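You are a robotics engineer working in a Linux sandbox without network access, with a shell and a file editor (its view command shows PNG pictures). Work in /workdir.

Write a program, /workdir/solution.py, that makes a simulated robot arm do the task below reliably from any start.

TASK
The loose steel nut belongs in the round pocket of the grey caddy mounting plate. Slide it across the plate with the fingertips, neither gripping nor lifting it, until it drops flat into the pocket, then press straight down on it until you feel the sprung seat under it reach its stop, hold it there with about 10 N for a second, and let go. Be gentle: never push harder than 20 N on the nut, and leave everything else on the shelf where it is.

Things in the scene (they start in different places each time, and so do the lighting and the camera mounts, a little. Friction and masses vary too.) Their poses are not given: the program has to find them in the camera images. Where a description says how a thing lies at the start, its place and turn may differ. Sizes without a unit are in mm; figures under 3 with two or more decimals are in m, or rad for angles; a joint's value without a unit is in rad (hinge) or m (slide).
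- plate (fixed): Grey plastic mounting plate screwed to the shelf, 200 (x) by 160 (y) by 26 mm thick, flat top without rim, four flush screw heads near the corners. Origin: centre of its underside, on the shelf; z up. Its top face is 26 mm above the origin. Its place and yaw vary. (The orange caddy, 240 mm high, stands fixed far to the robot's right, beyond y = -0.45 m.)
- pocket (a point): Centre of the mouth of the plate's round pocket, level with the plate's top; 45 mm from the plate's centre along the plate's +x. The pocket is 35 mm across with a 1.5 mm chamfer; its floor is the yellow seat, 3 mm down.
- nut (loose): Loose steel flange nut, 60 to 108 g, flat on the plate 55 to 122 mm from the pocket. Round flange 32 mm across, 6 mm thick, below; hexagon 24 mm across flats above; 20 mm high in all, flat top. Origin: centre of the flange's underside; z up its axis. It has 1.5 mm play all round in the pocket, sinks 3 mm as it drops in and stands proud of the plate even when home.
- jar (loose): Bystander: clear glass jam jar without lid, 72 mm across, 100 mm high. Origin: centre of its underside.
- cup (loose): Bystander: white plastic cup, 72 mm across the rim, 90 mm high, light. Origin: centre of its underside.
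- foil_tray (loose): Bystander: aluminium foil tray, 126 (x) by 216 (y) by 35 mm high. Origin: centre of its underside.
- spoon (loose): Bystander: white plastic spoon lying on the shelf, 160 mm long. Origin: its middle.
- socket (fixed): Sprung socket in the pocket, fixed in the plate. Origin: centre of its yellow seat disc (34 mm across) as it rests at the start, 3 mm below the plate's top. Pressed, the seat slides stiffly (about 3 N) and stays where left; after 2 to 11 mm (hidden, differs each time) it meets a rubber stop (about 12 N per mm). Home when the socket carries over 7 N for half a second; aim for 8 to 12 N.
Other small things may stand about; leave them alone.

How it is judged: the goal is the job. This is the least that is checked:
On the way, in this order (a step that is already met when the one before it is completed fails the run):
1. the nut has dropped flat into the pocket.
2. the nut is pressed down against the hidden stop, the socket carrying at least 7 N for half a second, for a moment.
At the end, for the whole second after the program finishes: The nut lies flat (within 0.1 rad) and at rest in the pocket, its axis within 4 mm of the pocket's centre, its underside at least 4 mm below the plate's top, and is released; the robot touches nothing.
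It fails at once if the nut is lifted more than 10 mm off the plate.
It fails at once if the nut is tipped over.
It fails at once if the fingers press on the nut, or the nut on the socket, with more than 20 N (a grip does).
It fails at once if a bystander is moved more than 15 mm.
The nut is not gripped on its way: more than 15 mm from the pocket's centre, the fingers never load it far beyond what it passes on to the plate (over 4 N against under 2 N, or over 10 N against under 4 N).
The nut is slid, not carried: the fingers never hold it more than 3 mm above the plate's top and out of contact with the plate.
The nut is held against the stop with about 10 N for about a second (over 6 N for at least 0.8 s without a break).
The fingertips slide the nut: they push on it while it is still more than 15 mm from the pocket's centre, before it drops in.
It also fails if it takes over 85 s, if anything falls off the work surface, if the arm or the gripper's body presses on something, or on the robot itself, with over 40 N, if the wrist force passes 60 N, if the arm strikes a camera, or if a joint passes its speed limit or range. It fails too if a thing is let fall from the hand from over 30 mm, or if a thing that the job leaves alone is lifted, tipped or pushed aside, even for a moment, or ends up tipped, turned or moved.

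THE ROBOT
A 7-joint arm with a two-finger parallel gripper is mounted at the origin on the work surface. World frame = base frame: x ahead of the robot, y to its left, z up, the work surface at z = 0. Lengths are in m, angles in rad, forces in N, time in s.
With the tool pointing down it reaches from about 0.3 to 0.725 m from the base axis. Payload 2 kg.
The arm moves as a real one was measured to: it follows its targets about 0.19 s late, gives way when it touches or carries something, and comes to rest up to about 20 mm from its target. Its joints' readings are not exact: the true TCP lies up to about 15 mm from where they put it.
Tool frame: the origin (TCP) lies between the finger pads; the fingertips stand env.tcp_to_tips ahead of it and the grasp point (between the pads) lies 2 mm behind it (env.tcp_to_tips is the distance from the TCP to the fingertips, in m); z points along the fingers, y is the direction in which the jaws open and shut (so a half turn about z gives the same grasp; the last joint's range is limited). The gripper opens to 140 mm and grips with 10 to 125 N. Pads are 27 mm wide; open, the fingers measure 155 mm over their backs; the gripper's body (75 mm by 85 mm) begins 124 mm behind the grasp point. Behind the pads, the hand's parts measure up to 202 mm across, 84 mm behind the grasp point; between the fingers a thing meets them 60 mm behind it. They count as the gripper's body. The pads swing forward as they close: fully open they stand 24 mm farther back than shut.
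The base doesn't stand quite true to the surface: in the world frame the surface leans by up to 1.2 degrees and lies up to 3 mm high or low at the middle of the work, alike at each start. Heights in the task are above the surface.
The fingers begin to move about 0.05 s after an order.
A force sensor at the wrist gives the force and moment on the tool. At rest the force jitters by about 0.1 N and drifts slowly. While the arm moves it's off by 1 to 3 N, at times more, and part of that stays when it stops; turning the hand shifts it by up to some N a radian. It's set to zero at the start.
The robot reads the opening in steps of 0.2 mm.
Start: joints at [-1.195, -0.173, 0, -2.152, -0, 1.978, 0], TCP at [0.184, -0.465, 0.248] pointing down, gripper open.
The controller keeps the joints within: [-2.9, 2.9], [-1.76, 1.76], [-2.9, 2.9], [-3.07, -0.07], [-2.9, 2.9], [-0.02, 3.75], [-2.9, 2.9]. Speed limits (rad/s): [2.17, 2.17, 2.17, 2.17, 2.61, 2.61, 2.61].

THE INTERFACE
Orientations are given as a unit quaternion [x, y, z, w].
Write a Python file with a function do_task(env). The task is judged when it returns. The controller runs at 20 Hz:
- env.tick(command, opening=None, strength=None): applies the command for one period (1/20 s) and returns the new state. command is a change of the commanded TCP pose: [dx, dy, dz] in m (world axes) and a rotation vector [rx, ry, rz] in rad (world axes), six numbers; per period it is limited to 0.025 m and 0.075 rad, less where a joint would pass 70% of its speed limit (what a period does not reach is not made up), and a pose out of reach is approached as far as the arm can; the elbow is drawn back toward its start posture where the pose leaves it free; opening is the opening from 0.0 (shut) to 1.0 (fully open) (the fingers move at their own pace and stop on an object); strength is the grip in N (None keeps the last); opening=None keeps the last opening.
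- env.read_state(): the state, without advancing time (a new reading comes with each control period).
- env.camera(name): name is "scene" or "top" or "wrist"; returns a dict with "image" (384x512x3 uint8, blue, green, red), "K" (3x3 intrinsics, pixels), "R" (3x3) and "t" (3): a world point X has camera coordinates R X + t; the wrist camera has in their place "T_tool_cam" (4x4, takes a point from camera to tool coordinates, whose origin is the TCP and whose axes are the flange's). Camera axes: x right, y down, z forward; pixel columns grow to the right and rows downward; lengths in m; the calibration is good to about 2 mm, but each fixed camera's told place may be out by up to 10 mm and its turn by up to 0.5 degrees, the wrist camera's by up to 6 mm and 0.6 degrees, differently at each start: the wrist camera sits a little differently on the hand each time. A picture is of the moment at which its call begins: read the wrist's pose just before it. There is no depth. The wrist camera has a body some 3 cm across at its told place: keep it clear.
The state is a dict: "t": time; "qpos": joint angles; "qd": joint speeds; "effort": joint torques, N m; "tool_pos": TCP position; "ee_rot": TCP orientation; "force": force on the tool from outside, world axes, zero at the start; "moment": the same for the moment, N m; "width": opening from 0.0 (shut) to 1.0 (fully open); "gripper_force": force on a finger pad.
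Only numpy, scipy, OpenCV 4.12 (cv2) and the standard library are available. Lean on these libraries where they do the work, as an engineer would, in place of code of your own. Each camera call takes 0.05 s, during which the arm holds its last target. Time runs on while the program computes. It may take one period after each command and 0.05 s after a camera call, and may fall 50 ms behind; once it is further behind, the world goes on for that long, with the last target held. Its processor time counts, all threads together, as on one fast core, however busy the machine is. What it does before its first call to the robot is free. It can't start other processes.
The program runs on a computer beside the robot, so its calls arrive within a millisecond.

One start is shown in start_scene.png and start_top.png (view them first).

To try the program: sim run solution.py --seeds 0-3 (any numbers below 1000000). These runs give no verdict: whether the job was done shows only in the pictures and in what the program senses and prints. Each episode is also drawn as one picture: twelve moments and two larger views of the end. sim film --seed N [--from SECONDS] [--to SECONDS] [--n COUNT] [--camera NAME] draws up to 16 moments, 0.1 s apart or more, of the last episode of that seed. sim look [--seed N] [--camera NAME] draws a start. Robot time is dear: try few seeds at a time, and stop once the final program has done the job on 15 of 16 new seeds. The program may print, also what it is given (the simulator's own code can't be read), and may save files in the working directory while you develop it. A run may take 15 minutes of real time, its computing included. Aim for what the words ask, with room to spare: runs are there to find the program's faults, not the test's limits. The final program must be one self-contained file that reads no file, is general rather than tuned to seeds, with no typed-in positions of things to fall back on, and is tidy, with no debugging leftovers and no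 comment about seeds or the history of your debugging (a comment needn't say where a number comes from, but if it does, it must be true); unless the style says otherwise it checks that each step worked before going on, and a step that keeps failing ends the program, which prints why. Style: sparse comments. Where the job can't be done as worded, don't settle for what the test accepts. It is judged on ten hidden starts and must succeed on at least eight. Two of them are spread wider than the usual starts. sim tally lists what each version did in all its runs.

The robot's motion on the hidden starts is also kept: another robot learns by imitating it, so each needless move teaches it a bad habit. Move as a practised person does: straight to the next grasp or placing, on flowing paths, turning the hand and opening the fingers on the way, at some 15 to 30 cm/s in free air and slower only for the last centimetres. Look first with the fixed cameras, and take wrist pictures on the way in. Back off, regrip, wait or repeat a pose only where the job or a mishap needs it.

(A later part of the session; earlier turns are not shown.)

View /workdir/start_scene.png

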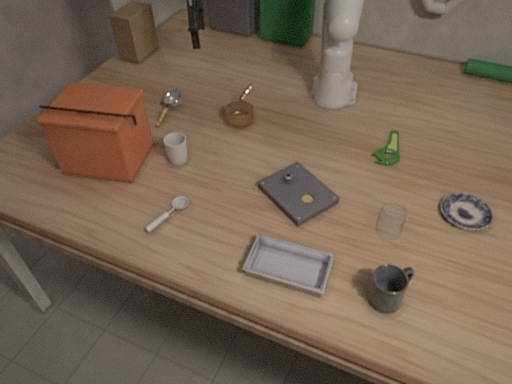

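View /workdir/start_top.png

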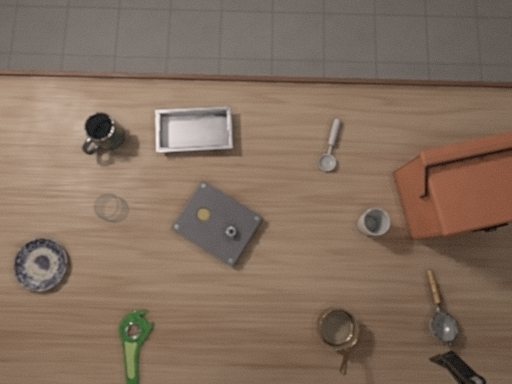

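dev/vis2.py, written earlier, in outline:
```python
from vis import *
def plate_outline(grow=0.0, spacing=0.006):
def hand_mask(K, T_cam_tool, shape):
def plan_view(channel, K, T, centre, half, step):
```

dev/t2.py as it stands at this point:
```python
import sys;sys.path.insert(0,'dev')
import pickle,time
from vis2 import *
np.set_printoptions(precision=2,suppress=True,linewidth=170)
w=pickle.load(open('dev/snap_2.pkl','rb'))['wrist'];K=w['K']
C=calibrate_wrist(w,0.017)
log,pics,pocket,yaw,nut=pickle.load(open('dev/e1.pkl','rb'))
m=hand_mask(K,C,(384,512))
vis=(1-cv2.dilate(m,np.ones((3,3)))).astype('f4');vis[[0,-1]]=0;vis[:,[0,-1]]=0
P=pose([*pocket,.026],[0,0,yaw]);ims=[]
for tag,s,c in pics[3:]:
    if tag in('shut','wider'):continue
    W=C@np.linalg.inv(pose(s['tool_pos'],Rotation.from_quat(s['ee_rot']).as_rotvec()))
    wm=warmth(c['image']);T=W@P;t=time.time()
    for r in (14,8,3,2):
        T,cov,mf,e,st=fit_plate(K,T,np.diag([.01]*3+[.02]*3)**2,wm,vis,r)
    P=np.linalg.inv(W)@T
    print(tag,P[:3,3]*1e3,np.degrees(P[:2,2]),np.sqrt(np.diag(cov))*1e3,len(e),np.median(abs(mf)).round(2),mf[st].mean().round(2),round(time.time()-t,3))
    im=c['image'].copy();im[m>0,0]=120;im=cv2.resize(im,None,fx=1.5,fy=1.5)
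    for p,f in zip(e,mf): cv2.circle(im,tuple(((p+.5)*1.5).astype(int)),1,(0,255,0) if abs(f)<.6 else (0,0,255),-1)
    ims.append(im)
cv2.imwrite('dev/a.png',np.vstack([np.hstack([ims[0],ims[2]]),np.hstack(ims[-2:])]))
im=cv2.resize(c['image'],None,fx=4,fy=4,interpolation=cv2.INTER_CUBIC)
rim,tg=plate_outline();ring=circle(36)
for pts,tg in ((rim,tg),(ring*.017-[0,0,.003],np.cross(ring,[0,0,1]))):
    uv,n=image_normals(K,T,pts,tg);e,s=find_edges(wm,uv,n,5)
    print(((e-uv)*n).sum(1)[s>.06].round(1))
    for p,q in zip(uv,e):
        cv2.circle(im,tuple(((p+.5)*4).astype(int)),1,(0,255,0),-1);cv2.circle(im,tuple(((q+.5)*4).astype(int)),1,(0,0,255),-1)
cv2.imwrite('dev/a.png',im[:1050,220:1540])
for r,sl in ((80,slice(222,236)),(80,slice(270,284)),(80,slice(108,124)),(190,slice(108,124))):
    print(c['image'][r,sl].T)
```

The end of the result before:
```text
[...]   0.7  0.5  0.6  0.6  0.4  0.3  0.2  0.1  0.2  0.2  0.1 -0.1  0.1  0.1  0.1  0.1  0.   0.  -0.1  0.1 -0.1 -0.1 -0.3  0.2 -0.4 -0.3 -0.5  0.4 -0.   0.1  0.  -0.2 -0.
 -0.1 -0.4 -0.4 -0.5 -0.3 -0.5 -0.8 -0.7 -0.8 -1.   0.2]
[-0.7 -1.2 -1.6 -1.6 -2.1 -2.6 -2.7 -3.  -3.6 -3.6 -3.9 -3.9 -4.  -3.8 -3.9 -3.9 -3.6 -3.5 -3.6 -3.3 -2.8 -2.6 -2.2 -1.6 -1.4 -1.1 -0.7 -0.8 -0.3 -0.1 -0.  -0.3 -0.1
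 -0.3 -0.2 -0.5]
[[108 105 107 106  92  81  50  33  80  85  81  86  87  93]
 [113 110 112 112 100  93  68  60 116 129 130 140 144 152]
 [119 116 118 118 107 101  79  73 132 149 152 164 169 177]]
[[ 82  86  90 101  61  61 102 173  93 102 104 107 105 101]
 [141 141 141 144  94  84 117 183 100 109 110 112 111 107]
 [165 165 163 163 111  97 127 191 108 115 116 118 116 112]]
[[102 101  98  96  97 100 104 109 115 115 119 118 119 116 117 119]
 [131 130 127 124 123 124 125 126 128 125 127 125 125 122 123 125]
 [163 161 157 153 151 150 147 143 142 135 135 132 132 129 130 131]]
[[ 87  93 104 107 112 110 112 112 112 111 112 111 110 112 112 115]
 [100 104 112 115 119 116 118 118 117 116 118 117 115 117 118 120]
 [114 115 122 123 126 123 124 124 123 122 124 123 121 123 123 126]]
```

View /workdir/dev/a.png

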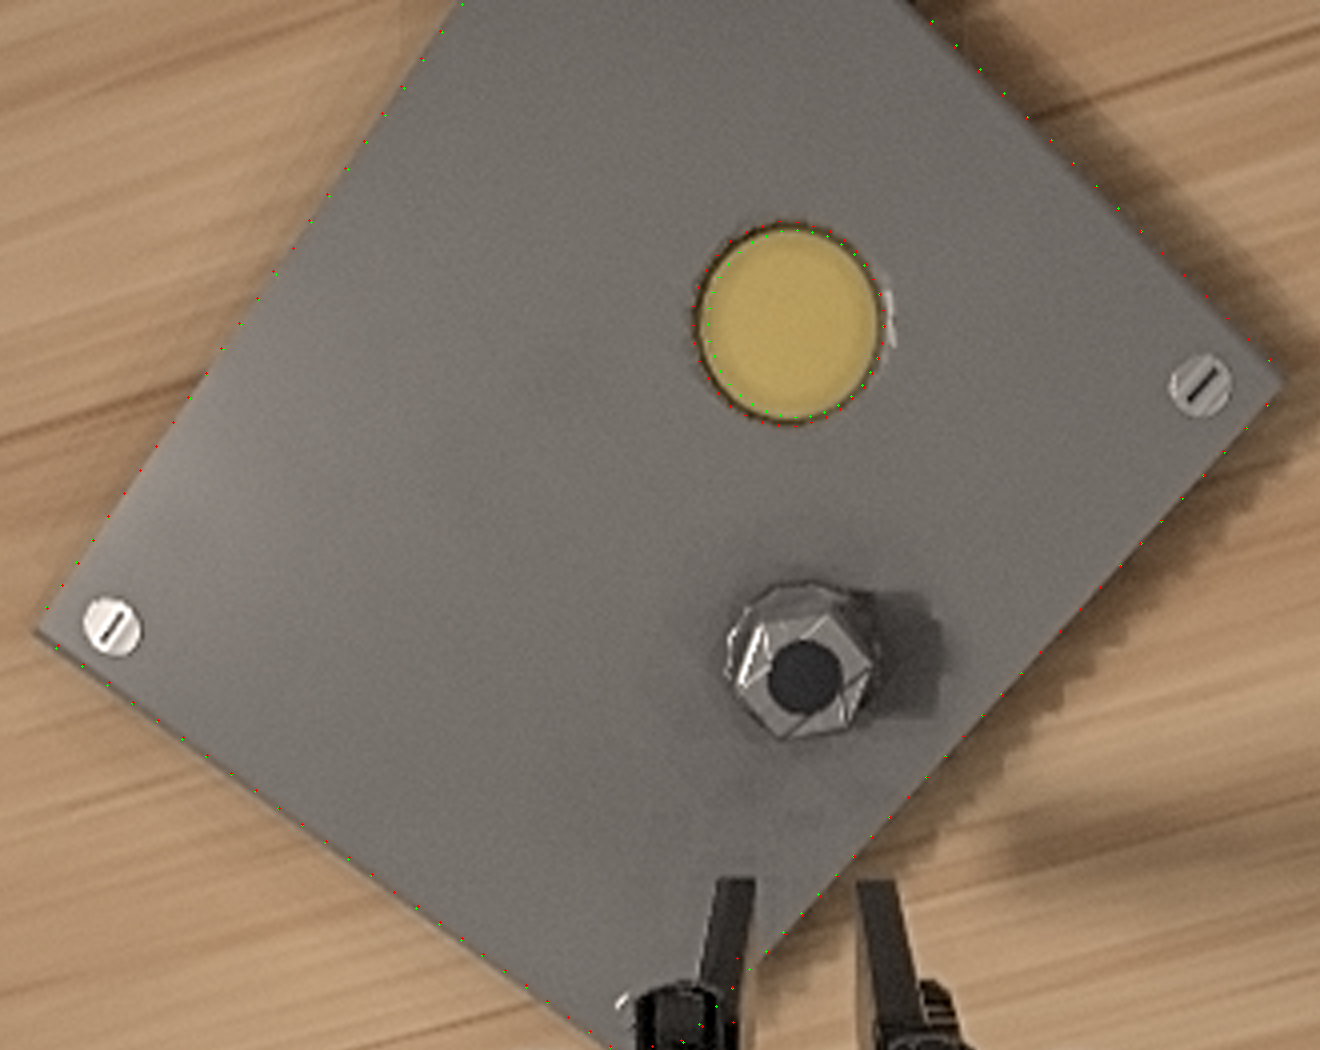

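```bash
cd /workdir; cat > dev/vis3.py <<'E'
from vis2 import *
def find_edges2(channels, uv, normals, reach, signed):
    steps = np.arange(-reach - 1, reach + 1.1, 0.5)
    lines = uv[:, None] + steps[:, None] * normals[:, None]
    rises=[]
    for ch in channels:
        p = sample(ch, lines); rises.append(p[:, 4:] - p[:, :-4])
    rise = rises[0] if signed else np.linalg.norm(rises,axis=0)
    a,b,c=rise[:,:-2],rise[:,1:-1],rise[:,2:]
    peak=(b>=a)&(b>c)&(b>0.45*rise.max(1,keepdims=True))
    i=peak.argmax(1);r=np.arange(len(uv));a,b,c=a[r,i],b[r,i],c[r,i]
    offset = steps[i + 3] + 0.25 * (c - a) / np.maximum(2 * b - a - c, 1e-6)
    return uv + offset[:, None] * normals, np.where(peak.any(1), b, 0)
def fit2(K,T,cov,image,visible,reach):
    Y=cv2.GaussianBlur(cv2.cvtColor(image,cv2.COLOR_BGR2GRAY).astype('f4'),(0,0),.6)
    C=cv2.GaussianBlur(image[...,2].astype('f4')-image[...,0],(0,0),.6)
    rim, rt = plate_outline(); ring = circle(36); seat = ring * SEAT_RADIUS - [0, 0, SEAT_DEPTH]
    u1,n1=image_normals(K,T,rim,rt);u2,n2=image_normals(K,T,seat,np.cross(ring, [0, 0, 1]))
    e1,s1=find_edges2([Y,C*.7],u1,n1,reach,False);e2,s2=find_edges2([Y],u2,n2,reach,True)
    points,uv,normals,edges,strength=(np.concatenate(p) for p in ((rim,seat),(u1,u2),(n1,n2),(e1,e2),(s1,s2)))
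    good = (strength > 6) & (sample(visible, edges+2*normals) > 0.99) & (sample(visible, edges-2*normals) > 0.99)
    step, cov, misfit = fit_pose(K, T, cov, points[good], edges[good], normals[good], 0.5, 0.5)
    return T @ pose(step[:3], step[3:]), cov, misfit, edges[good], np.arange(len(good))[good] >= len(rim)
E
sed -e '/^im=cv2.resize(c/,$d' -e 's/from vis2/from vis3/' -e 's/for r in (14,8,3,2):/for r in (14,5):/' -e 's/\[.02\]\*3/[.002]*3/' -e 's/^    P=np.linalg.inv(W)@T/    for r in (4,3,2): T,cov,mf,e,st=fit2(K,T,np.diag([.01]*3+[.02]*3)**2,c["image"],vis,r)\n    P=np.linalg.inv(W)@T;print(mf.round(1))/' dev/t2.py > dev/t3.py; python3 dev/t3.py
```

```text
[ 0.1 -0.  -0.2  0.  -0.1 -0.   0.2  0.3  0.4  0.4  0.4  0.2  0.1  0.1 -0.1 -0.1 -0.1  0.1  0.1  0.  -0.  -0.2 -0.5 -0.2 -0.1 -0.  -0.  -0.1 -0.  -0.  -0.1 -0.2 -0.3
 -0.3 -0.3 -0.5 -0.8 -0.7 -0.5 -0.6 -0.2 -0.  -0.1  0.2 -0.5 -0.4 -0.2 -0.2 -0.3 -0.2 -0.  -0.1  0.1  0.2  0.2  0.2 -0.4 -0.3 -0.5 -0.1 -0.5 -0.6 -0.8 -0.9 -1.  -0.7
 -0.5]
mv [583.33   9.81  23.17] [-3.75 -1.32] [ 0.32  0.62  1.15 14.36  9.27  4.3 ] 67 0.19 -0.34 0.015
[ 0.  -0.2  0.1 -0.  -0.   0.   0.   0.5  0.4  0.4  0.4  0.2  0.2  0.2  0.1  0.  -0.  -0.  -0.1 -0.1 -0.3 -0.2  0.1  0.1  0.1 -0.1 -0.  -0.  -0.1 -0.2 -0.2 -0.3 -0.3
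 -0.4 -0.1 -0.1 -0.3 -0.4 -0.5 -0.1  0.1  0.2  0.4  0.3 -0.2 -0.1 -0.3  0.3 -0.1 -0.2  0.   0.4  0.5  0.6  0.6  0.9  0.2  0.3  0.3  0.1 -0.5 -0.1 -0.1 -0.6]
hover [582.84   9.69  22.87] [-4.28 -1.78] [ 0.34  0.49  1.14 13.37  8.34  4.01] 64 0.18 0.1 0.013
[ 0.1 -0.2  0.2 -0.1  0.3  0.4  0.4  0.1  0.2  0.3  0.1  0.3  0.2  0.2  0.1  0.1  0.  -0.1 -0.1 -0.2 -0.3 -0.3 -0.4 -0.4  0.   0.  -0.  -0.2 -0.2 -0.2 -0.2 -0.3 -0.4
 -0.6 -0.1 -0.1 -0.4 -0.4 -0.1 -0.1 -0.1  0.2  0.3  0.1  0.2  0.6  0.6  0.1  0.6  0.2  0.1  0.1 -0.5 -0.3 -0.8 -0.5 -0.5]
low [582.33  10.88  23.86] [-4.96 -1.02] [ 0.24  0.5   0.89 14.04 11.56  4.52] 57 0.22 -0.03 0.011
[-0.  -0.4  0.2 -0.1  0.1 -0.1  0.2  0.2  0.3  0.1  0.2  0.1  0.1  0.2  0.1  0.2  0.1  0.3  0.1  0.2  0.1  0.3  0.1 -1.7 -1.7 -1.7 -1.7 -1.7 -1.8 -0.1 -0.1 -0.2 -0.2
 -0.5 -0.3 -0.3 -0.1  0.   0.1  0.1 -0.  -0.1 -0.2 -0.2 -0.1  0.2  0.3 -0.5 -0.4 -0.6 -0.4 -0.1 -0.   0.3  0.6  0.9  0.7  0.6  0.5  0.1 -0.4 -0.4 -0.2 -1.  -0.6]
mv [581.13  10.94  25.25] [-4.8  -0.55] [ 0.28  0.47  1.   14.08 12.21  4.51] 65 0.21 -0.05 0.012
[-0.3 -0.1 -0.3 -0.3 -0.7  0.1 -0.  -0.1  0.   0.1  0.3  0.2  0.1  0.2  0.1  0.3  0.2  0.3  0.2  0.3  0.3  0.2  0.3  0.   0.1  0.  -0.   0.1  0.2 -1.9 -1.8 -1.8 -1.8
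 -1.8 -0.3 -0.2 -0.2  0.2  0.  -0.4  0.   0.1 -0.1 -0.2  0.1 -0.1 -0.3 -0.4 -0.1 -0.1 -0.4 -0.5  0.9  0.7  0.9 -0.8 -0.  -0.  -0.1  0.1  0.2 -0.2 -0.2 -0.   0.  -0.1
  0.4 -0.9 -0.2 -0.1  0.1  0.2  0.3  0.3 -0.1 -0.4 -0.2  0.2  0.3  0.6  0.6  0.7  0.6  0.6  0.3  0.4 -0.  -0.  -0.3]
mv [579.89  12.02  27.12] [-2.07 -0.38] [ 0.25  0.23  0.65 10.47  7.1   2.44] 89 0.22 0.22 0.011
[ 0.1 -0.3 -0.3  0.  -0.5 -0.1  0.2 -1.4 -0.2  0.1 -0.1 -0.3  0.2  0.4  0.3  0.3  0.4  0.3  0.2  0.2  0.2  0.1  0.   0.1  0.1  0.1 -0.  -0.1 -0.  -0.  -0.1 -0.3  0.
 -0.1 -0.1 -0.2  0.1 -0.3  0.  -0.3  0.1 -0.3  0.1 -0.3  0.1 -0.3  0.1 -0.2  0.1 -0.3  0.1 -0.2  0.1 -0.2 -0.1 -0.   0.2  0.3 -0.  -0.5 -0.4  0.3 -0.3  0.4 -0.  -2.
  0.4  0.4  0.5 -0.3  0.  -0.   0.   0.2  0.4 -0.1  0.4  0.5  0.1  0.3  0.8  0.9  0.6  0.6  0.2  0.3 -0.2 -0. ]
mv [580.19  12.66  25.68] [-2.74 -0.8 ] [0.27 0.19 0.56 9.42 7.65 2.37] 88 0.2 0.33 0.011
[-0.4 -0.4 -0.3 -0.2 -0.2 -0.3 -0.2  0.1  0.3 -0.3  0.2 -0.3  0.   0.1  0.3  0.4  0.3  0.4  0.3  0.3  0.3  0.2  0.1  0.  -0.  -0.1  0.  -0.   0.   0.  -0.  -0.1  0.1
 -0.1 -0.2 -0.1  0.  -0.1 -0.2 -0.1 -0.1 -0.1 -0.1  0.1 -0.1 -0.1 -0.1 -0.1 -0.1 -0.1 -0.  -0.  -0.1 -0.1 -0.2 -0.   0.   0.   0.   0.2 -0.7 -0.5 -0.4  0.2  0.1 -1.9
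  0.5  0.5  0.5  0.7  1.7 -0.2  0.   0.1  0.2  0.3 -0.1  0.2  0.4  0.7  0.8  0.9  1.1  0.7  0.4  0.1  0.2 -0.2 -0.2]
end [580.03  12.69  25.32] [-2.7 -0.9] [0.28 0.18 0.58 9.46 7.8  2.33] 89 0.16 0.38 0.011
[-0.2 -0.2 -0.3 -0.  -0.2  0.1 -0.2  0.1 -0.3 -0.2  0.   0.   0.   0.2  0.   0.1  0.   0.  -0.1 -0.3  0.1  0.1 -0.   0.1 -0.1 -0.1  0.  -0.1 -0.1  0.   0.1 -0.   0.1
  0.2 -0.   0.   0.1  0.1  0.1  0.1  0.2  0.1  0.   0.1  0.2  0.1  0.1 -0.4 -0.5 -0.4 -0.2 -0.3 -0.1 -0.1 -0.1 -0.1 -0.2 -0.2 -0.4 -0.3 -0.2 -0.2 -0.3 -0.1 -0.3 -0.1
 -0.3 -0.2 -0.3  0.  -0.1  0.1  0.8  1.1  1.   0.2  0.7  1.2  1.   0.9  0.7  0.3  1.1 -0.1  0.6  0.1 -0.   0.   0.3  0.2  0.2  0.2  0.4  0.3  0.2  0.2  0.2  0.2  0.2
 -0.  -0.1 -0.2 -0.1 -0.1 -0.3 -0.3 -0.1 -0.2 -0.2 -0.2 -0.3 -0.2 -0.2 -0.4 -0.3 -0.1 -0.4 -0.1 -0.2 -0.3 -0.2 -0.   0.   0.2]
turned [577.68  12.9   28.7 ] [-1.77  0.46] [0.18 0.17 0.46 6.75 5.31 1.92] 124 0.18 -0.05 0.011
```

```bash
cd /workdir; sed -i 's/    return T @ pose(step\[:3\], step\[3:\]), cov, misfit, edges\[good\], np.arange(len(good))\[good\] >= len(rim)/    global OBS; OBS=(points[good],edges[good],normals[good],np.arange(len(good))[good] >= len(rim))\n&/' dev/vis3.py
sed -e 's/;print(mf.round(1))/;import vis3;ALL.append((W,*vis3.OBS))/' -e 's/^P=pose/ALL=[];P=pose/' -e '/print(tag/d' dev/t3.py > dev/t4.py; cat >> dev/t4.py <<'E'
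P0=pose([.58,.012,.026],[0,0,yaw])
def run(free):
    def res(x):
        ex=x[6:12]*free;out=[]
        for i,(W,p,e,n,st) in enumerate(ALL):
            p=p.copy();p[st,:2]*=1+ex[2]/17;p[st,2]+=ex[3]*1e-3
            q=p[~st,:2]+[.045,0];q*=1+ex[4]*1e-3/PLATE_HALF;p[~st,:2]=q-[.045,0]
            T=W@pose(x[12+3*i:15+3*i])@pose(x[:3])@P0@pose([0,0,0],x[3:6])
            c=apply(T,p);u=c[:,:2]/c[:,2:];u=u*(1+ex[0]*(u**2).sum(1,keepdims=True))*(1+ex[1])
            out.append(np.arcsinh(((u*K[0,0]+K[:2,2]-e)*n).sum(1)/.3)*.3)
        return np.r_[np.concatenate(out),x[12:]*300,x[6:12]*.01]
    f=least_squares(res,np.zeros(12+3*len(ALL)),x_scale='jac');Pn=pose(f.x[:3])@P0@pose([0,0,0],f.x[3:6])
    print(free,'cost %.1f'%f.cost,Pn[:3,3]*1e3,np.degrees(Pn[:2,2]),(f.x[6:12]*free).round(3).tolist());print('   ',f.x[12:].reshape(-1,3).T[2]*1e3)
for fr in ([0]*6,[1,0,0,0,0,0],[0,0,1,1,1,0],[1,0,1,1,1,0],[1,1,1,1,1,0]): run(np.array(fr))
E
python3 dev/t4.py
```

```text
[0 0 0 0 0 0] cost 32.7 [580.45  11.17  25.88] [-2.72 -0.73] [0.0, 0.0, -0.0, -0.0, -0.0, -0.0]
    [-0.95 -0.79 -0.25 -0.31  0.45 -0.08 -0.23  2.16]
[1 0 0 0 0 0] cost 30.2 [580.27  11.33  27.24] [-3.48 -1.02] [-0.03, -0.0, -0.0, -0.0, -0.0, 0.0]
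    [-0.91 -0.85  0.06 -0.31  0.13 -0.52 -0.75  3.13]
[0 0 1 1 1 0] cost 27.3 [582.8   11.22  21.03] [-2.1  -0.34] [0.0, 0.0, 0.366, 0.696, 1.765, 0.0]
    [-1.69 -1.47  0.02 -0.05  0.92  0.26  0.05  1.97]
[1 0 1 1 1 0] cost 24.6 [582.48  11.34  23.17] [-2.8  -0.56] [-0.034, 0.0, 0.31, 0.106, 1.679, -0.0]
    [-1.52 -1.39  0.59  0.12  0.55 -0.36 -0.62  2.64]
[1 1 1 1 1 0] cost 24.1 [581.59  11.55  28.01] [-3.01 -0.58] [-0.035, -0.016, 0.295, 0.203, 1.665, -0.0]
    [-0.53 -0.43  0.57  0.01  0.28 -0.75 -1.04  1.89]
```

```bash
cd /workdir; cat > solution.py <<'E'
"""Slide the flange nut into the plate's pocket and press it home.

The fingers, left a slit apart, nest the nut's hexagon and push it. The wrist camera tracks the plate's rim
and, through the slit, the seat and the nut's dark centre. The plate's frame has its origin at the pocket's mouth.
"""
from collections import deque

import cv2
import numpy as np
from scipy.ndimage import map_coordinates
from scipy.optimize import least_squares
from scipy.spatial.transform import Rotation

PLATE_HALF = np.array([0.100, 0.080])
PLATE_TOP = 0.026
POCKET_X = 0.045
SEAT_RADIUS, SEAT_DEPTH = 0.017, 0.003
NUT_HEIGHT, SPOT_RADIUS = 0.020, 0.0068
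SEATED_HEIGHT = NUT_HEIGHT - SEAT_DEPTH
PAD_HALF_WIDTH, PAD_THICKNESS = 0.0127, 0.007
STROKE, SWING = 0.140, 0.024

PERIOD, LAG = 0.05, 0.19
SLIT_OPENING, PRESS_OPENING = 0.125, 0.02
PUSH_HEIGHT, CLEAR_HEIGHT = 0.010, 0.029
STAND_OFF, NESTED = 0.037, 0.022
PRESS_FORCE, HOLD_TIME = 9.7, 1.15
ATTEMPTS, LAST_START = 4, 58.0
UP = np.array([0.0, 0.0, 1.0])


class Mishap(Exception):
    """A step did not work."""


def pose(position, rotvec=(0, 0, 0)):
    T = np.eye(4)
    T[:3, :3] = cv2.Rodrigues(np.array(rotvec, float))[0]
    T[:3, 3] = position
    return T


def apply(T, points):
    return points @ T[:3, :3].T + T[:3, 3]


def project(K, T, points):
    p = apply(T, points) @ K.T
    return p[..., :2] / p[..., 2:]


def unit(vector):
    return vector / max(np.linalg.norm(vector), 1e-9)


def limit(vector, size):
    return unit(vector) * min(np.linalg.norm(vector), size)


def bearing(vector):
    return np.arctan2(vector[1], vector[0])


def circle(count):
    angle = np.arange(count) * 2 * np.pi / count
    return np.c_[np.cos(angle), np.sin(angle), np.zeros(count)]


def grid(*axes):
    return np.stack(np.meshgrid(*axes), -1).reshape(-1, len(axes))


def outline(corners, spacing):
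    """Points and tangents along a polyline."""
    points, tangents = [], []
    for a, b in zip(corners[:-1], corners[1:]):
        count = max(int(np.linalg.norm(b - a) / spacing), 2)
        points.append(np.linspace(a, b, count + 2)[1:-1])
        tangents.append(np.tile(unit(b - a), (count, 1)))
    return np.vstack(points), np.vstack(tangents)


def plate_model():
    """The rim's and the seat's edges; the warmer colour lies to the right of each tangent, seen from above."""
    corners = PLATE_HALF * np.array([[1, 1], [-1, 1], [-1, -1], [1, -1], [1, 1]]) - [POCKET_X, 0]
    rim, tangents = outline(np.c_[corners, np.zeros(5)], 0.006)
    ring = circle(30)
    points = np.vstack([rim, SEAT_RADIUS * ring - SEAT_DEPTH * UP])
    return points, np.vstack([tangents, np.cross(ring, UP)]), np.arange(len(points)) >= len(rim)


EDGE_POINTS, EDGE_TANGENTS, ON_SEAT = plate_model()


def sample(channel, uv):
    return map_coordinates(channel, [uv[..., 1], uv[..., 0]], order=1)


def brightness(image):
    return cv2.GaussianBlur(cv2.cvtColor(image, cv2.COLOR_BGR2GRAY).astype(np.float32), (0, 0), 0.6)


def warmth(image):
    """Near zero on the grey plate, high on the wood and the seat, in light or shade."""
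    b, g, r = cv2.split(image.astype(np.float32))
    return cv2.GaussianBlur((r + g - 2 * b) / (r + g + b + 15), (0, 0), 0.7)


def image_normals(K, T, points, tangents):
    uv = project(K, T, points)
    along = project(K, T, points + 1e-4 * tangents) - uv
    along /= np.linalg.norm(along, axis=1, keepdims=True)
    return uv, np.c_[-along[:, 1], along[:, 0]]


def slopes(channel, uv, normals, reach):
    """Rise of a channel over two pixels, at half-pixel steps along each normal."""
    steps = np.arange(-reach - 1, reach + 1.1, 0.5)
    profile = sample(channel, uv[:, None] + steps[:, None] * normals[:, None])
    return profile[:, 4:] - profile[:, :-4]


def first_edges(slope, uv, normals):
    """Sub-pixel place and strength of the first clear peak of each row of slopes."""
    a, b, c = slope[:, :-2], slope[:, 1:-1], slope[:, 2:]
    peak = (b >= a) & (b > c) & (b > 0.45 * slope.max(1, keepdims=True))
    index = peak.argmax(1)
    a, b, c = (part[np.arange(len(uv)), index] for part in (a, b, c))
    offset = 0.5 * (index - peak.shape[1] // 2) + 0.25 * (c - a) / np.maximum(2 * b - a - c, 1e-6)
    return uv + offset[:, None] * normals, np.where(peak.any(1), b, 0)


def fit_pose(K, prior, cov, points, edges, normals, scale):
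    """Robust fit of model points to image edges: the pose, its covariance and the misfits in pixels."""
    whiten = np.linalg.cholesky(np.linalg.inv(cov)).T

    def misfit(x):
        return ((project(K, prior @ pose(x[:3], x[3:]), points) - edges) * normals).sum(1)

    fit = least_squares(lambda x: np.r_[0.5 * np.arcsinh(misfit(x) / scale), whiten @ x], np.zeros(6),
                        method="lm", x_scale=np.sqrt(np.diag(cov)), ftol=1e-3, max_nfev=60)
    return prior @ pose(fit.x[:3], fit.x[3:]), np.linalg.inv(fit.jac.T @ fit.jac), np.abs(misfit(fit.x))


def plate_contrast(K, T, warm, visible, points):
    """Mean step in warmth across the plate's edges, for each placing of the model's points."""
    across = 0.005 * np.cross(EDGE_TANGENTS[::2], UP)
    inner, outer = (project(K, T, points + side * across) for side in (-1, 1))
    step = (sample(warm, outer) - sample(warm, inner)).clip(-0.15, 0.15)
    return (step * sample(visible, inner) * sample(visible, outer)).mean(-1)


def fit_plate(K, guess, prior, cov, image, visible):
    """Lock on with the blurred colour edges, then refine with the sharp brightness edges."""
    warm, grey = warmth(image), brightness(image)
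    tint = cv2.GaussianBlur(image[..., 2].astype(np.float32) - image[..., 0], (0, 0), 0.6)
    T = guess
    for reach, coarse in ((7, True), (4, False), (2.5, False)):
        uv, normals = image_normals(K, T, EDGE_POINTS, EDGE_TANGENTS)
        if coarse:
            slope = 100 * slopes(warm, uv, normals, reach)
        else:
            slope = slopes(grey, uv, normals, reach)
            slope[~ON_SEAT] = np.hypot(slope, 0.7 * slopes(tint, uv, normals, reach))[~ON_SEAT]
        edges, strength = first_edges(slope, uv, normals)
        good = strength > 6
        for spot in (uv, edges - 2 * normals, edges + 2 * normals):
            good &= sample(visible, spot) > 0.99
        T, fitted, misfit = fit_pose(K, prior, cov, EDGE_POINTS[good], edges[good], normals[good],
                                     1.5 if coarse else 0.5)
    inliers = (misfit < 1.0).sum()
    return (T, fitted) if inliers >= max(20, 0.6 * len(misfit)) else None


def survey(shot):
    """The plate's pose in the world and the nut's place on it, from the top camera."""
    K, image = shot["K"], shot["image"]
    world = np.vstack([np.c_[shot["R"], shot["t"]], [0, 0, 0, 1]])
    warm, visible = warmth(image), np.ones(image.shape[:2], np.float32)

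    def rings(channel, T, centres, radius, count):
        return sample(channel, project(K, T, centres + radius * circle(count)[:, None]))

    centres = grid(np.arange(0.25, 0.85, 0.005), np.arange(-0.42, 0.42, 0.005), [PLATE_TOP])
    seatlike = rings(warm, world, centres, 0.008, 3).min(0) - rings(warm, world, centres, 0.028, 6).max(0)
    yaws = np.radians(np.arange(0, 360, 3))
    turned = EDGE_POINTS[::2] @ Rotation.from_euler("z", yaws[:, None]).as_matrix().transpose(0, 2, 1)
    across = np.cross(EDGE_TANGENTS[::2], UP) @ Rotation.from_euler("z", yaws[:, None]).as_matrix().transpose(0, 2, 1)
    centres = centres[np.argsort(-seatlike)[:8]]
    inner, outer = (sample(warm, project(K, world, centres[:, None, None] + turned + gap * across))
                    for gap in (-0.007, 0.007))
    contrast = (outer - inner).clip(-0.15, 0.15).mean(-1)
    if contrast.max() < 0.05:
        raise Mishap("the top camera does not show the plate")
    place, turn = np.unravel_index(contrast.argmax(), contrast.shape)
    T = world @ pose(centres[place], yaws[turn] * UP)
    refined = fit_plate(K, T, T, np.diag([0.005, 0.005, 0.001, 0.001, 0.001, 0.04]) ** 2, image, visible)
    T = refined[0] if refined else T

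    xs, ys = (np.arange(0.01 - half, half - 0.01, 0.0015) for half in PLATE_HALF)
    centres = grid(xs - POCKET_X, ys, [NUT_HEIGHT])
    centres = centres[np.linalg.norm(centres[:, :2], axis=1) > 0.035]
    level = np.log(brightness(image) + 5)
    darkness = np.sort(rings(level, T, centres, 0.0105, 12), 0)[:6].mean(0) - rings(level, T, centres, 0.002, 3).mean(0)
    if darkness.max() < 0.1:
        raise Mishap("the top camera does not show the nut on the plate")
    return np.linalg.inv(world) @ T, centres[darkness.argmax()] * [1, 1, 0]


def calibrate_wrist(shot, tcp_to_tips):
    """The tool's pose in the wrist camera's frame, from the outlines of the open pads."""
    K, T = shot["K"], np.linalg.inv(shot["T_tool_cam"])
    x, y, z = PAD_HALF_WIDTH, STROKE / 2, tcp_to_tips - SWING
    back = y + PAD_THICKNESS
    pad = np.array([[-x, back, z - 0.04], [-x, back, z], [-x, y, z], [x, y, z], [x, y, z - 0.03]])
    sides = [outline(corners, 0.002) for corners in (pad[::-1], pad * [1, -1, 1])]
    points, tangents = (np.vstack(part) for part in zip(*sides))
    grey = brightness(shot["image"])
    level = np.log(grey + 5)
    _, normals = image_normals(K, T, points, tangents)
    span = np.linspace(-0.009, 0.009, 19)
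    shifts = grid(span, span, span[::3])
    uv = project(K, T, points[::2] + shifts[:, None])
    contrast = sample(level, uv + 1.5 * normals[::2]) - sample(level, uv - 1.5 * normals[::2])
    T = T @ pose(shifts[contrast.clip(-0.5, 0.5).mean(1).argmax()])
    uv = project(K, T, points)
    edges, strength = first_edges(slopes(grey, uv, normals, 3), uv, normals)
    good = strength > 6
    T, _, misfit = fit_pose(K, T, np.diag([0.004] * 3 + [0.005] * 3) ** 2, points[good], edges[good], normals[good], 0.4)
    if (misfit < 1.0).sum() < 0.5 * len(points):
        raise Mishap("the wrist camera does not show the finger pads")
    return T


def view_past_fingers(K, T, shape):
    """1 where the picture is clear of the fingers at their slit opening, else 0."""
    finger = np.array([[0.0085, 0.018], [0.017, 0.018], [0.017, -0.028], [0.026, -0.034], [0.024, -0.055],
                       [0.039, -0.055], [0.065, -0.145], [0.007, -0.145], [0.007, -0.05]])
    visible = np.ones(shape, np.float32)
    for side, x in grid([-1, 1], [-0.014, 0, 0.014]):
        uv = project(K, T, np.c_[np.full(len(finger), x), finger * [side, 1]])
        cv2.fillPoly(visible, [uv.round().astype(np.int32)], 0)
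    return cv2.erode(visible, np.ones((3, 3)))


def find_nut(K, T, image, visible, guess, height, reach):
    """The centre of the dark spot on the nut's top, as a place on the plate, or None."""
    level, ring = np.log(brightness(image) + 5), circle(16)
    centre = guess + height * UP
    for half, count in ((reach, 2 * round(reach / 0.001) + 1), (0.001, 11)):
        span = np.linspace(-half, half, count)
        centres = centre + grid(span, span, [0.0])
        inner, outer = (project(K, T, centres[:, None] + (SPOT_RADIUS + gap) * ring) for gap in (-0.0011, 0.0011))
        seen = sample(visible, outer)
        rim = ((sample(level, outer) - sample(level, inner)).clip(-0.6, 0.6) * seen).mean(1)
        best = rim.argmax()
        centre = centres[best]
    return centre * [1, 1, 0] if rim[best] > 0.22 else None


class Arm:
    """Leads the fingertips along a smooth reference and servos out the arm's friction and sag."""

    def __init__(self, env):
        self.env = env
        self.state = env.read_state()
        tool = self.tool()
        self.heading, self.turn_rate = bearing(tool[:3, 0]), 0.0
        self.turn_due = np.zeros(3)
        self.forces = deque([self.state["force"]], maxlen=6)
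        self.anchor()

    def tool(self):
        return pose(self.state["tool_pos"], Rotation.from_quat(self.state["ee_rot"]).as_rotvec())

    def tips(self):
        return apply(self.tool(), self.env.tcp_to_tips * UP)

    def anchor(self):
        """Restart the reference from where the fingertips are."""
        self.reference = self.tips()
        self.velocity, self.error, self.move_due = np.zeros(3), np.zeros(3), np.zeros(3)
        self.time = self.state["t"] - PERIOD
        self.history = deque([np.r_[self.time, self.reference, self.heading]], maxlen=12)

    def drive(self, velocity, heading=None, opening=None, servo=(1, 1, 1)):
        """One control period at a wished velocity; servo selects the axes held against outside force."""
        self.state = self.env.read_state()
        now = self.state["t"]
        dt, self.time = min(now - self.time, 2 * PERIOD), now
        self.velocity += limit(velocity - self.velocity, 0.7 * dt)
        wished = 0.0 if heading is None else np.clip(2.5 * (heading - self.heading), -1.15, 1.15)
        self.turn_rate += np.clip(wished - self.turn_rate, -3 * dt, 3 * dt)

        past = np.array(self.history)
        expected = np.array([np.interp(now - LAG + np.array([-0.08, 0, 0.08]), past[:, 0], column).mean()
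                             for column in past[:, 1:].T])
        error = expected[:3] - self.tips()
        self.move_due += self.velocity * dt + np.multiply(servo, 0.8 * (error - self.error) + 4.5 * dt * error)
        self.error = error
        downward = Rotation.from_euler("xz", [np.pi, expected[3]])
        askew = (downward * Rotation.from_quat(self.state["ee_rot"]).inv()).as_rotvec()
        self.turn_due += (self.turn_rate * UP + 0.6 * askew * min(servo)) * dt

        self.reference = self.reference + self.velocity * dt
        self.heading += self.turn_rate * dt
        self.history.append(np.r_[now + PERIOD, self.reference, self.heading])
        move, turn = limit(self.move_due, 0.024), limit(self.turn_due, 0.073)
        self.move_due -= move
        self.turn_due -= turn
        self.state = self.env.tick(np.r_[move, turn], opening)
        self.forces.append(self.state["force"])

    def force(self, count):
        return np.mean(list(self.forces)[-count:], axis=0)


class Tracker:
    """Follows the plate, in the frame of the arm's own readings, and the nut on it."""

    def __init__(self, env):
        self.env = env
        self.plate, self.nut = survey(env.camera("top"))
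        shot = env.camera("wrist")
        self.K, self.mount = shot["K"], calibrate_wrist(shot, env.tcp_to_tips)
        self.visible = view_past_fingers(self.K, self.mount, shot["image"].shape[:2])
        self.cov = np.diag([0.02, 0.02, 0.01, 0.015, 0.015, 0.03]) ** 2
        self.looked = self.plate_seen = self.nut_seen = -np.inf

    def to_world(self, point):
        return apply(self.plate, point)

    def to_plate(self, point):
        return apply(np.linalg.inv(self.plate), point)

    def due(self, arm):
        return arm.state["t"] - self.looked > 0.22

    def look(self, arm, nut_guess, nut_height=NUT_HEIGHT, reach=0.012):
        """Update from one wrist picture; true if it showed the nut."""
        arm.state = self.env.read_state()
        image = self.env.camera("wrist")["image"]
        self.looked = arm.state["t"]
        world = self.mount @ np.linalg.inv(arm.tool())
        T = guess = world @ self.plate

        bare = self.visible.copy()
        body = nut_guess + np.vstack([0.020 * circle(12), 0.017 * circle(12) + NUT_HEIGHT * UP])
        if self.looked - self.plate_seen > 1.0:
            span = np.linspace(-0.036, 0.036, 25)
            shifts = grid(span, span, [0.0])
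            contrast = plate_contrast(self.K, T, warmth(image), bare, EDGE_POINTS[::2] + shifts[:, None])
            guess = T @ pose(shifts[contrast.argmax()])
        cv2.fillConvexPoly(bare, cv2.convexHull(project(self.K, guess, body).round().astype(np.int32)), 0)
        speed = np.linalg.norm(arm.velocity)
        self.cov = self.cov + np.diag([0.0005 + 0.015 * speed] * 3 + [0.001 + 0.01 * speed] * 3) ** 2
        fit = fit_plate(self.K, guess, guess, self.cov, image, bare)
        if fit:
            T, self.cov = fit
            self.plate, self.plate_seen = np.linalg.inv(world) @ T, self.looked

        nut = find_nut(self.K, T, image, self.visible, nut_guess, nut_height, reach)
        if nut is None or self.looked - self.plate_seen > 1.0:
            return False
        self.nut, self.nut_seen = nut, self.looked
        return True


def toward(offset, top_speed, creep, gain=3.0):
    return unit(offset) * min(top_speed, creep + gain * np.linalg.norm(offset), np.linalg.norm(offset) / (2 * PERIOD))


def approach(arm, eye):
    """Swoop down behind the nut with the slit facing the pocket."""
    began = arm.state["t"]
    azimuth = bearing(eye.to_world(eye.nut))

    def heading_for(flip):
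        ahead = bearing(eye.plate[:3, :3] @ -eye.nut) + flip
        return centre + (ahead - centre + np.pi) % (2 * np.pi) - np.pi

    centre = azimuth
    flips = [flip for flip in (0, np.pi) if abs(heading_for(flip) - azimuth) < 2.2]
    flip = min(flips, key=lambda flip: abs(heading_for(flip) - arm.heading))
    while arm.state["t"] - began < 10:
        goal = eye.to_world(eye.nut + STAND_OFF * unit(eye.nut) + PUSH_HEIGHT * UP)
        heading, offset = heading_for(flip), goal - arm.reference
        sure = eye.nut_seen > began and arm.state["t"] - eye.plate_seen < 1.0
        if sure and np.linalg.norm(offset) < 0.003:
            return
        if not sure or abs(heading - arm.heading) > 0.25:
            offset[2] += 0.045
        velocity = unit(offset * [1, 1, 0.35]) * np.linalg.norm(toward(offset, 0.27, 0.02, 1.8))
        arm.drive(velocity, heading, SLIT_OPENING)
        if np.linalg.norm(offset[:2]) < 0.12 and eye.due(arm):
            eye.look(arm, eye.nut, reach=0.008 if sure else 0.018)
        if eye.to_plate(arm.tips())[2] < 0.04 and arm.force(2)[2] - arm.forces[0][2] > 5:
            raise Mishap("the fingers landed on something behind the nut")
    raise Mishap("the wrist camera did not find the plate and the nut")


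def slide(arm, eye):
    """Push the nested nut until it has passed the pocket's centre by a hair."""
    ahead = -unit(eye.nut)
    aside = np.cross(UP, ahead)
    lead, sway = NESTED, 0.0
    began, rest = arm.state["t"], arm.force(6)
    while arm.state["t"] - began < 12:
        goal = (0.001 - lead) * ahead - sway * aside + PUSH_HEIGHT * UP
        tips = eye.to_plate(arm.tips())
        left = (goal - tips) @ ahead
        load = eye.plate[:3, :3].T @ (arm.force(2) - rest)
        if left < 0.0003 or (left < 0.004 and -load @ ahead > 3.5):
            return
        if np.linalg.norm(load) > 7:
            raise Mishap("the nut jammed on its way")
        if arm.state["t"] - eye.nut_seen > 1.5:
            raise Mishap("lost sight of the nut while pushing it")
        offset = goal - eye.to_plate(arm.reference)
        onward = offset @ ahead
        speed = np.clip(1.6 * onward + 0.005, 0, 0.05) if onward > 0 else 3 * onward
        speed = min(speed, 0.02 + 0.06 * (arm.state["t"] - began))
        arm.drive(eye.plate[:3, :3] @ (speed * ahead + limit(2.5 * (offset - onward * ahead), 0.015)))

        if eye.due(arm):
            tips = eye.to_plate(arm.tips())
            guess = eye.nut + ahead * max(lead - (eye.nut - tips) @ ahead, 0)
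            if eye.look(arm, guess, reach=0.008):
                gap = eye.nut - eye.to_plate(arm.tips())
                if abs(gap @ aside) > 0.009 or gap @ ahead < NESTED - 0.008:
                    raise Mishap("the nut slipped past the fingers")
                if gap @ ahead < NESTED + 0.004:
                    sway += 0.5 * (gap @ aside - sway)
                    # Nearer than this the nut tilts in, which shifts its top.
                    if np.linalg.norm(eye.nut) > 0.012:
                        lead += 0.6 * (gap @ ahead - lead)
    raise Mishap("the push did not reach the pocket")


def rise(arm, eye, height):
    """Draw the fingertips back from the nut and up."""
    start = eye.to_plate(arm.reference) * [1, 1, 0]
    goal = start + 0.005 * unit(start - eye.nut) + (height + 0.004) * UP
    began = arm.state["t"]
    while eye.to_plate(arm.tips())[2] < height - 0.007:
        if arm.state["t"] - began > 4:
            raise Mishap("the fingers would not rise clear of the nut")
        offset = eye.to_world(goal) - arm.reference
        arm.drive(limit(offset * [9, 9, 3.5], 0.08))


def check_dropped(arm, eye):
    if not any(eye.look(arm, eye.nut, SEATED_HEIGHT) for _ in range(3)):
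        raise Mishap("could not see whether the nut dropped in")
    if np.linalg.norm(eye.nut) > 0.003:
        raise Mishap(f"the nut stopped {1000 * np.linalg.norm(eye.nut):.1f} mm from the pocket's centre")


def press(arm, eye):
    """Shut the fingers over the nut, sink the seat to its stop and hold the force there."""
    began, rest = arm.state["t"], arm.force(6)
    while True:
        tips, reference = eye.to_plate(arm.tips()), eye.to_plate(arm.reference)
        across = (eye.nut - reference) * [1, 1, 0]
        if tips[2] > SEATED_HEIGHT + 0.005:
            rest = arm.force(4)
        elif arm.force(1)[2] - rest[2] > 1.5:
            break
        if tips[2] < SEATED_HEIGHT - 0.008 or arm.state["t"] - began > 6:
            raise Mishap("the fingertips did not meet the top of the nut")
        if np.linalg.norm(across) > 0.005:
            sink = 3 * (CLEAR_HEIGHT - 0.002 - reference[2])
        else:
            sink = -0.012
        arm.drive(eye.plate[:3, :3] @ (limit(4 * across, 0.06) + sink * UP), opening=PRESS_OPENING)

    began = slack = arm.state["t"]
    while arm.state["t"] - slack < HOLD_TIME:
        force = arm.force(2)[2] - rest[2]
        if force < PRESS_FORCE - 1.2:
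            slack = arm.state["t"]
        if force > 16 or arm.state["t"] - began > 10:
            raise Mishap("the pressing force did not settle")
        arm.drive(0.002 * (force - PRESS_FORCE) * UP, servo=(1, 1, 0))
    top = eye.to_plate(arm.tips())[2]
    if top > SEATED_HEIGHT:
        raise Mishap("the nut did not sink under the press")
    print(f"nut home: held at {force:.1f} N, its top {1000 * top:.1f} mm above the plate")


def let_go(arm, eye):
    """Lift straight off and come to rest above the plate."""
    while (left := 0.075 - eye.to_plate(arm.reference)[2]) > 0.002:
        arm.drive(min(0.15, 4 * left) * UP, servo=(1, 1, 0))
    for _ in range(4):
        arm.drive(np.zeros(3), servo=(1, 1, 0))
    arm.anchor()


def do_task(env):
    try:
        eye = Tracker(env)
    except Mishap as mishap:
        print(f"stopped: {mishap}")
        return
    arm = Arm(env)
    for attempt in range(1, ATTEMPTS + 1):
        try:
            approach(arm, eye)
            slide(arm, eye)
            rise(arm, eye, CLEAR_HEIGHT)
            check_dropped(arm, eye)
            press(arm, eye)
        except Mishap as mishap:
            print(f"attempt {attempt}: {mishap}")
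            break
        finally:
            let_go(arm, eye)
        return
    print("stopped: the nut is not home")
E
cat > dev/t5.py <<'E'
import sys,pickle,time;sys.path.insert(0,'.')
from solution import *
np.set_printoptions(precision=3,suppress=True,linewidth=170)
for k in range(12):
    d=pickle.load(open(f'dev/snap_{k}.pkl','rb'));t=time.time()
    P,n=survey(d['top']);t1=time.time();C=np.linalg.inv(calibrate_wrist(d['wrist'],.017))
    print(k,P[:3,3],np.degrees(bearing(P[:3,0])).round(1),apply(P,n),np.linalg.norm(n).round(4),(C-d['wrist']['T_tool_cam'])[:3,3]*1e3,round(t1-t,3),round(time.time()-t1,3))
log,pics,*_=pickle.load(open('dev/e1.pkl','rb'));d=pickle.load(open(f'dev/snap_2.pkl','rb'))
class E:
    tcp_to_tips=.017
    def camera(s,n):return d[n]
    def read_state(s):return d['s']
e=E();eye=Tracker(e);arm=Arm(e)
for tag,s,c in pics[2:]:
    if tag in('shut','wider'):continue
    d['s']=s;d['wrist']=c;t=time.time();r=eye.look(arm,eye.nut)
    print(tag,r,eye.plate_seen==eye.looked,eye.plate[:3,3]*1e3,np.degrees(eye.plate[:2,2]),eye.nut*1e3,eye.to_plate(arm.tips())*1e3,round(time.time()-t,3))
E
python3 dev/t5.py
```

```text
0 [0.657 0.027 0.026] -67.0 [0.607 0.056 0.026] 0.0576 [-2.98   1.231  4.196] 0.041 0.015
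1 [ 0.567 -0.101  0.026] -57.9 [ 0.509 -0.08   0.026] 0.0615 [ 1.566  0.157 -2.052] 0.034 0.013
2 [0.575 0.02  0.027] -56.3 [0.513 0.034 0.027] 0.0644 [-3.887  0.491  1.339] 0.034 0.014
3 [0.617 0.014 0.026] 11.4 [0.552 0.046 0.026] 0.072 [ 0.953 -0.125  4.675] 0.037 0.015
4 [0.556 0.112 0.026] 61.7 [0.486 0.09  0.026] 0.0735 [-1.937 -4.282  3.11 ] 0.036 0.014
5 [ 0.544 -0.056  0.026] -29.8 [ 0.467 -0.027  0.026] 0.082 [ 4.839  1.215 -0.238] 0.037 0.014
6 [0.612 0.188 0.026] 39.0 [0.558 0.16  0.026] 0.0613 [-0.879 -2.285  3.506] 0.039 0.015
7 [0.457 0.111 0.026] -37.3 [0.434 0.167 0.026] 0.0607 [-0.473 -2.322  3.906] 0.036 0.014
8 [ 0.672 -0.072  0.026] -17.7 [ 0.623 -0.061  0.026] 0.0497 [0.084 1.506 6.789] 0.037 0.014
9 [ 0.509 -0.065  0.026] 38.2 [ 0.454 -0.116  0.026] 0.0752 [0.635 2.314 3.8  ] 0.036 0.014
10 [0.619 0.004 0.026] -48.2 [0.542 0.089 0.026] 0.114 [-2.869 -4.071 -0.964] 0.036 0.014
11 [0.452 0.056 0.026] -64.9 [0.411 0.111 0.026] 0.069 [-4.19   1.758  0.66 ] 0.036 0.014
mv True True [585.889   6.745  25.552] [-2.029 -0.335] [-50.3 -42.5   0. ] [ -32.183 -200.864  142.904] 0.022
mv True False [585.889   6.745  25.552] [-2.029 -0.335] [-53.1 -44.9   0. ] [-94.455 -87.698 119.69 ] 0.011
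hover True True [581.67    9.476  25.26 ] [-2.42  -0.295] [-48.9 -42.1   0. ] [-90.727 -77.645 118.508] 0.02
low True True [581.11   10.994  25.517] [-2.365 -0.522] [-48.9 -42.1   0. ] [-89.784 -76.116  49.39 ] 0.022
mv True True [581.228  10.664  25.702] [-2.478 -0.586] [-49.1 -41.9   0. ] [-75.388 -64.988  48.788] 0.02
mv True True [580.152  12.48   26.58 ] [-2.388 -0.355] [-48.5 -42.3   0. ] [-52.243 -43.189  45.511] 0.021
mv True True [579.394  13.866  26.912] [-2.363 -0.262] [-46.7 -42.9   0. ] [-30.81  -23.187  43.597] 0.02
end True True [579.619  13.297  26.866] [-2.287 -0.22 ] [-47.5 -42.9   0. ] [-27.327 -18.713  42.587] 0.013
turned True True [577.544  12.628  28.02 ] [-2.131 -0.115] [-47.3 -43.7   0. ] [-82.358 -72.521  42.058] 0.02
```

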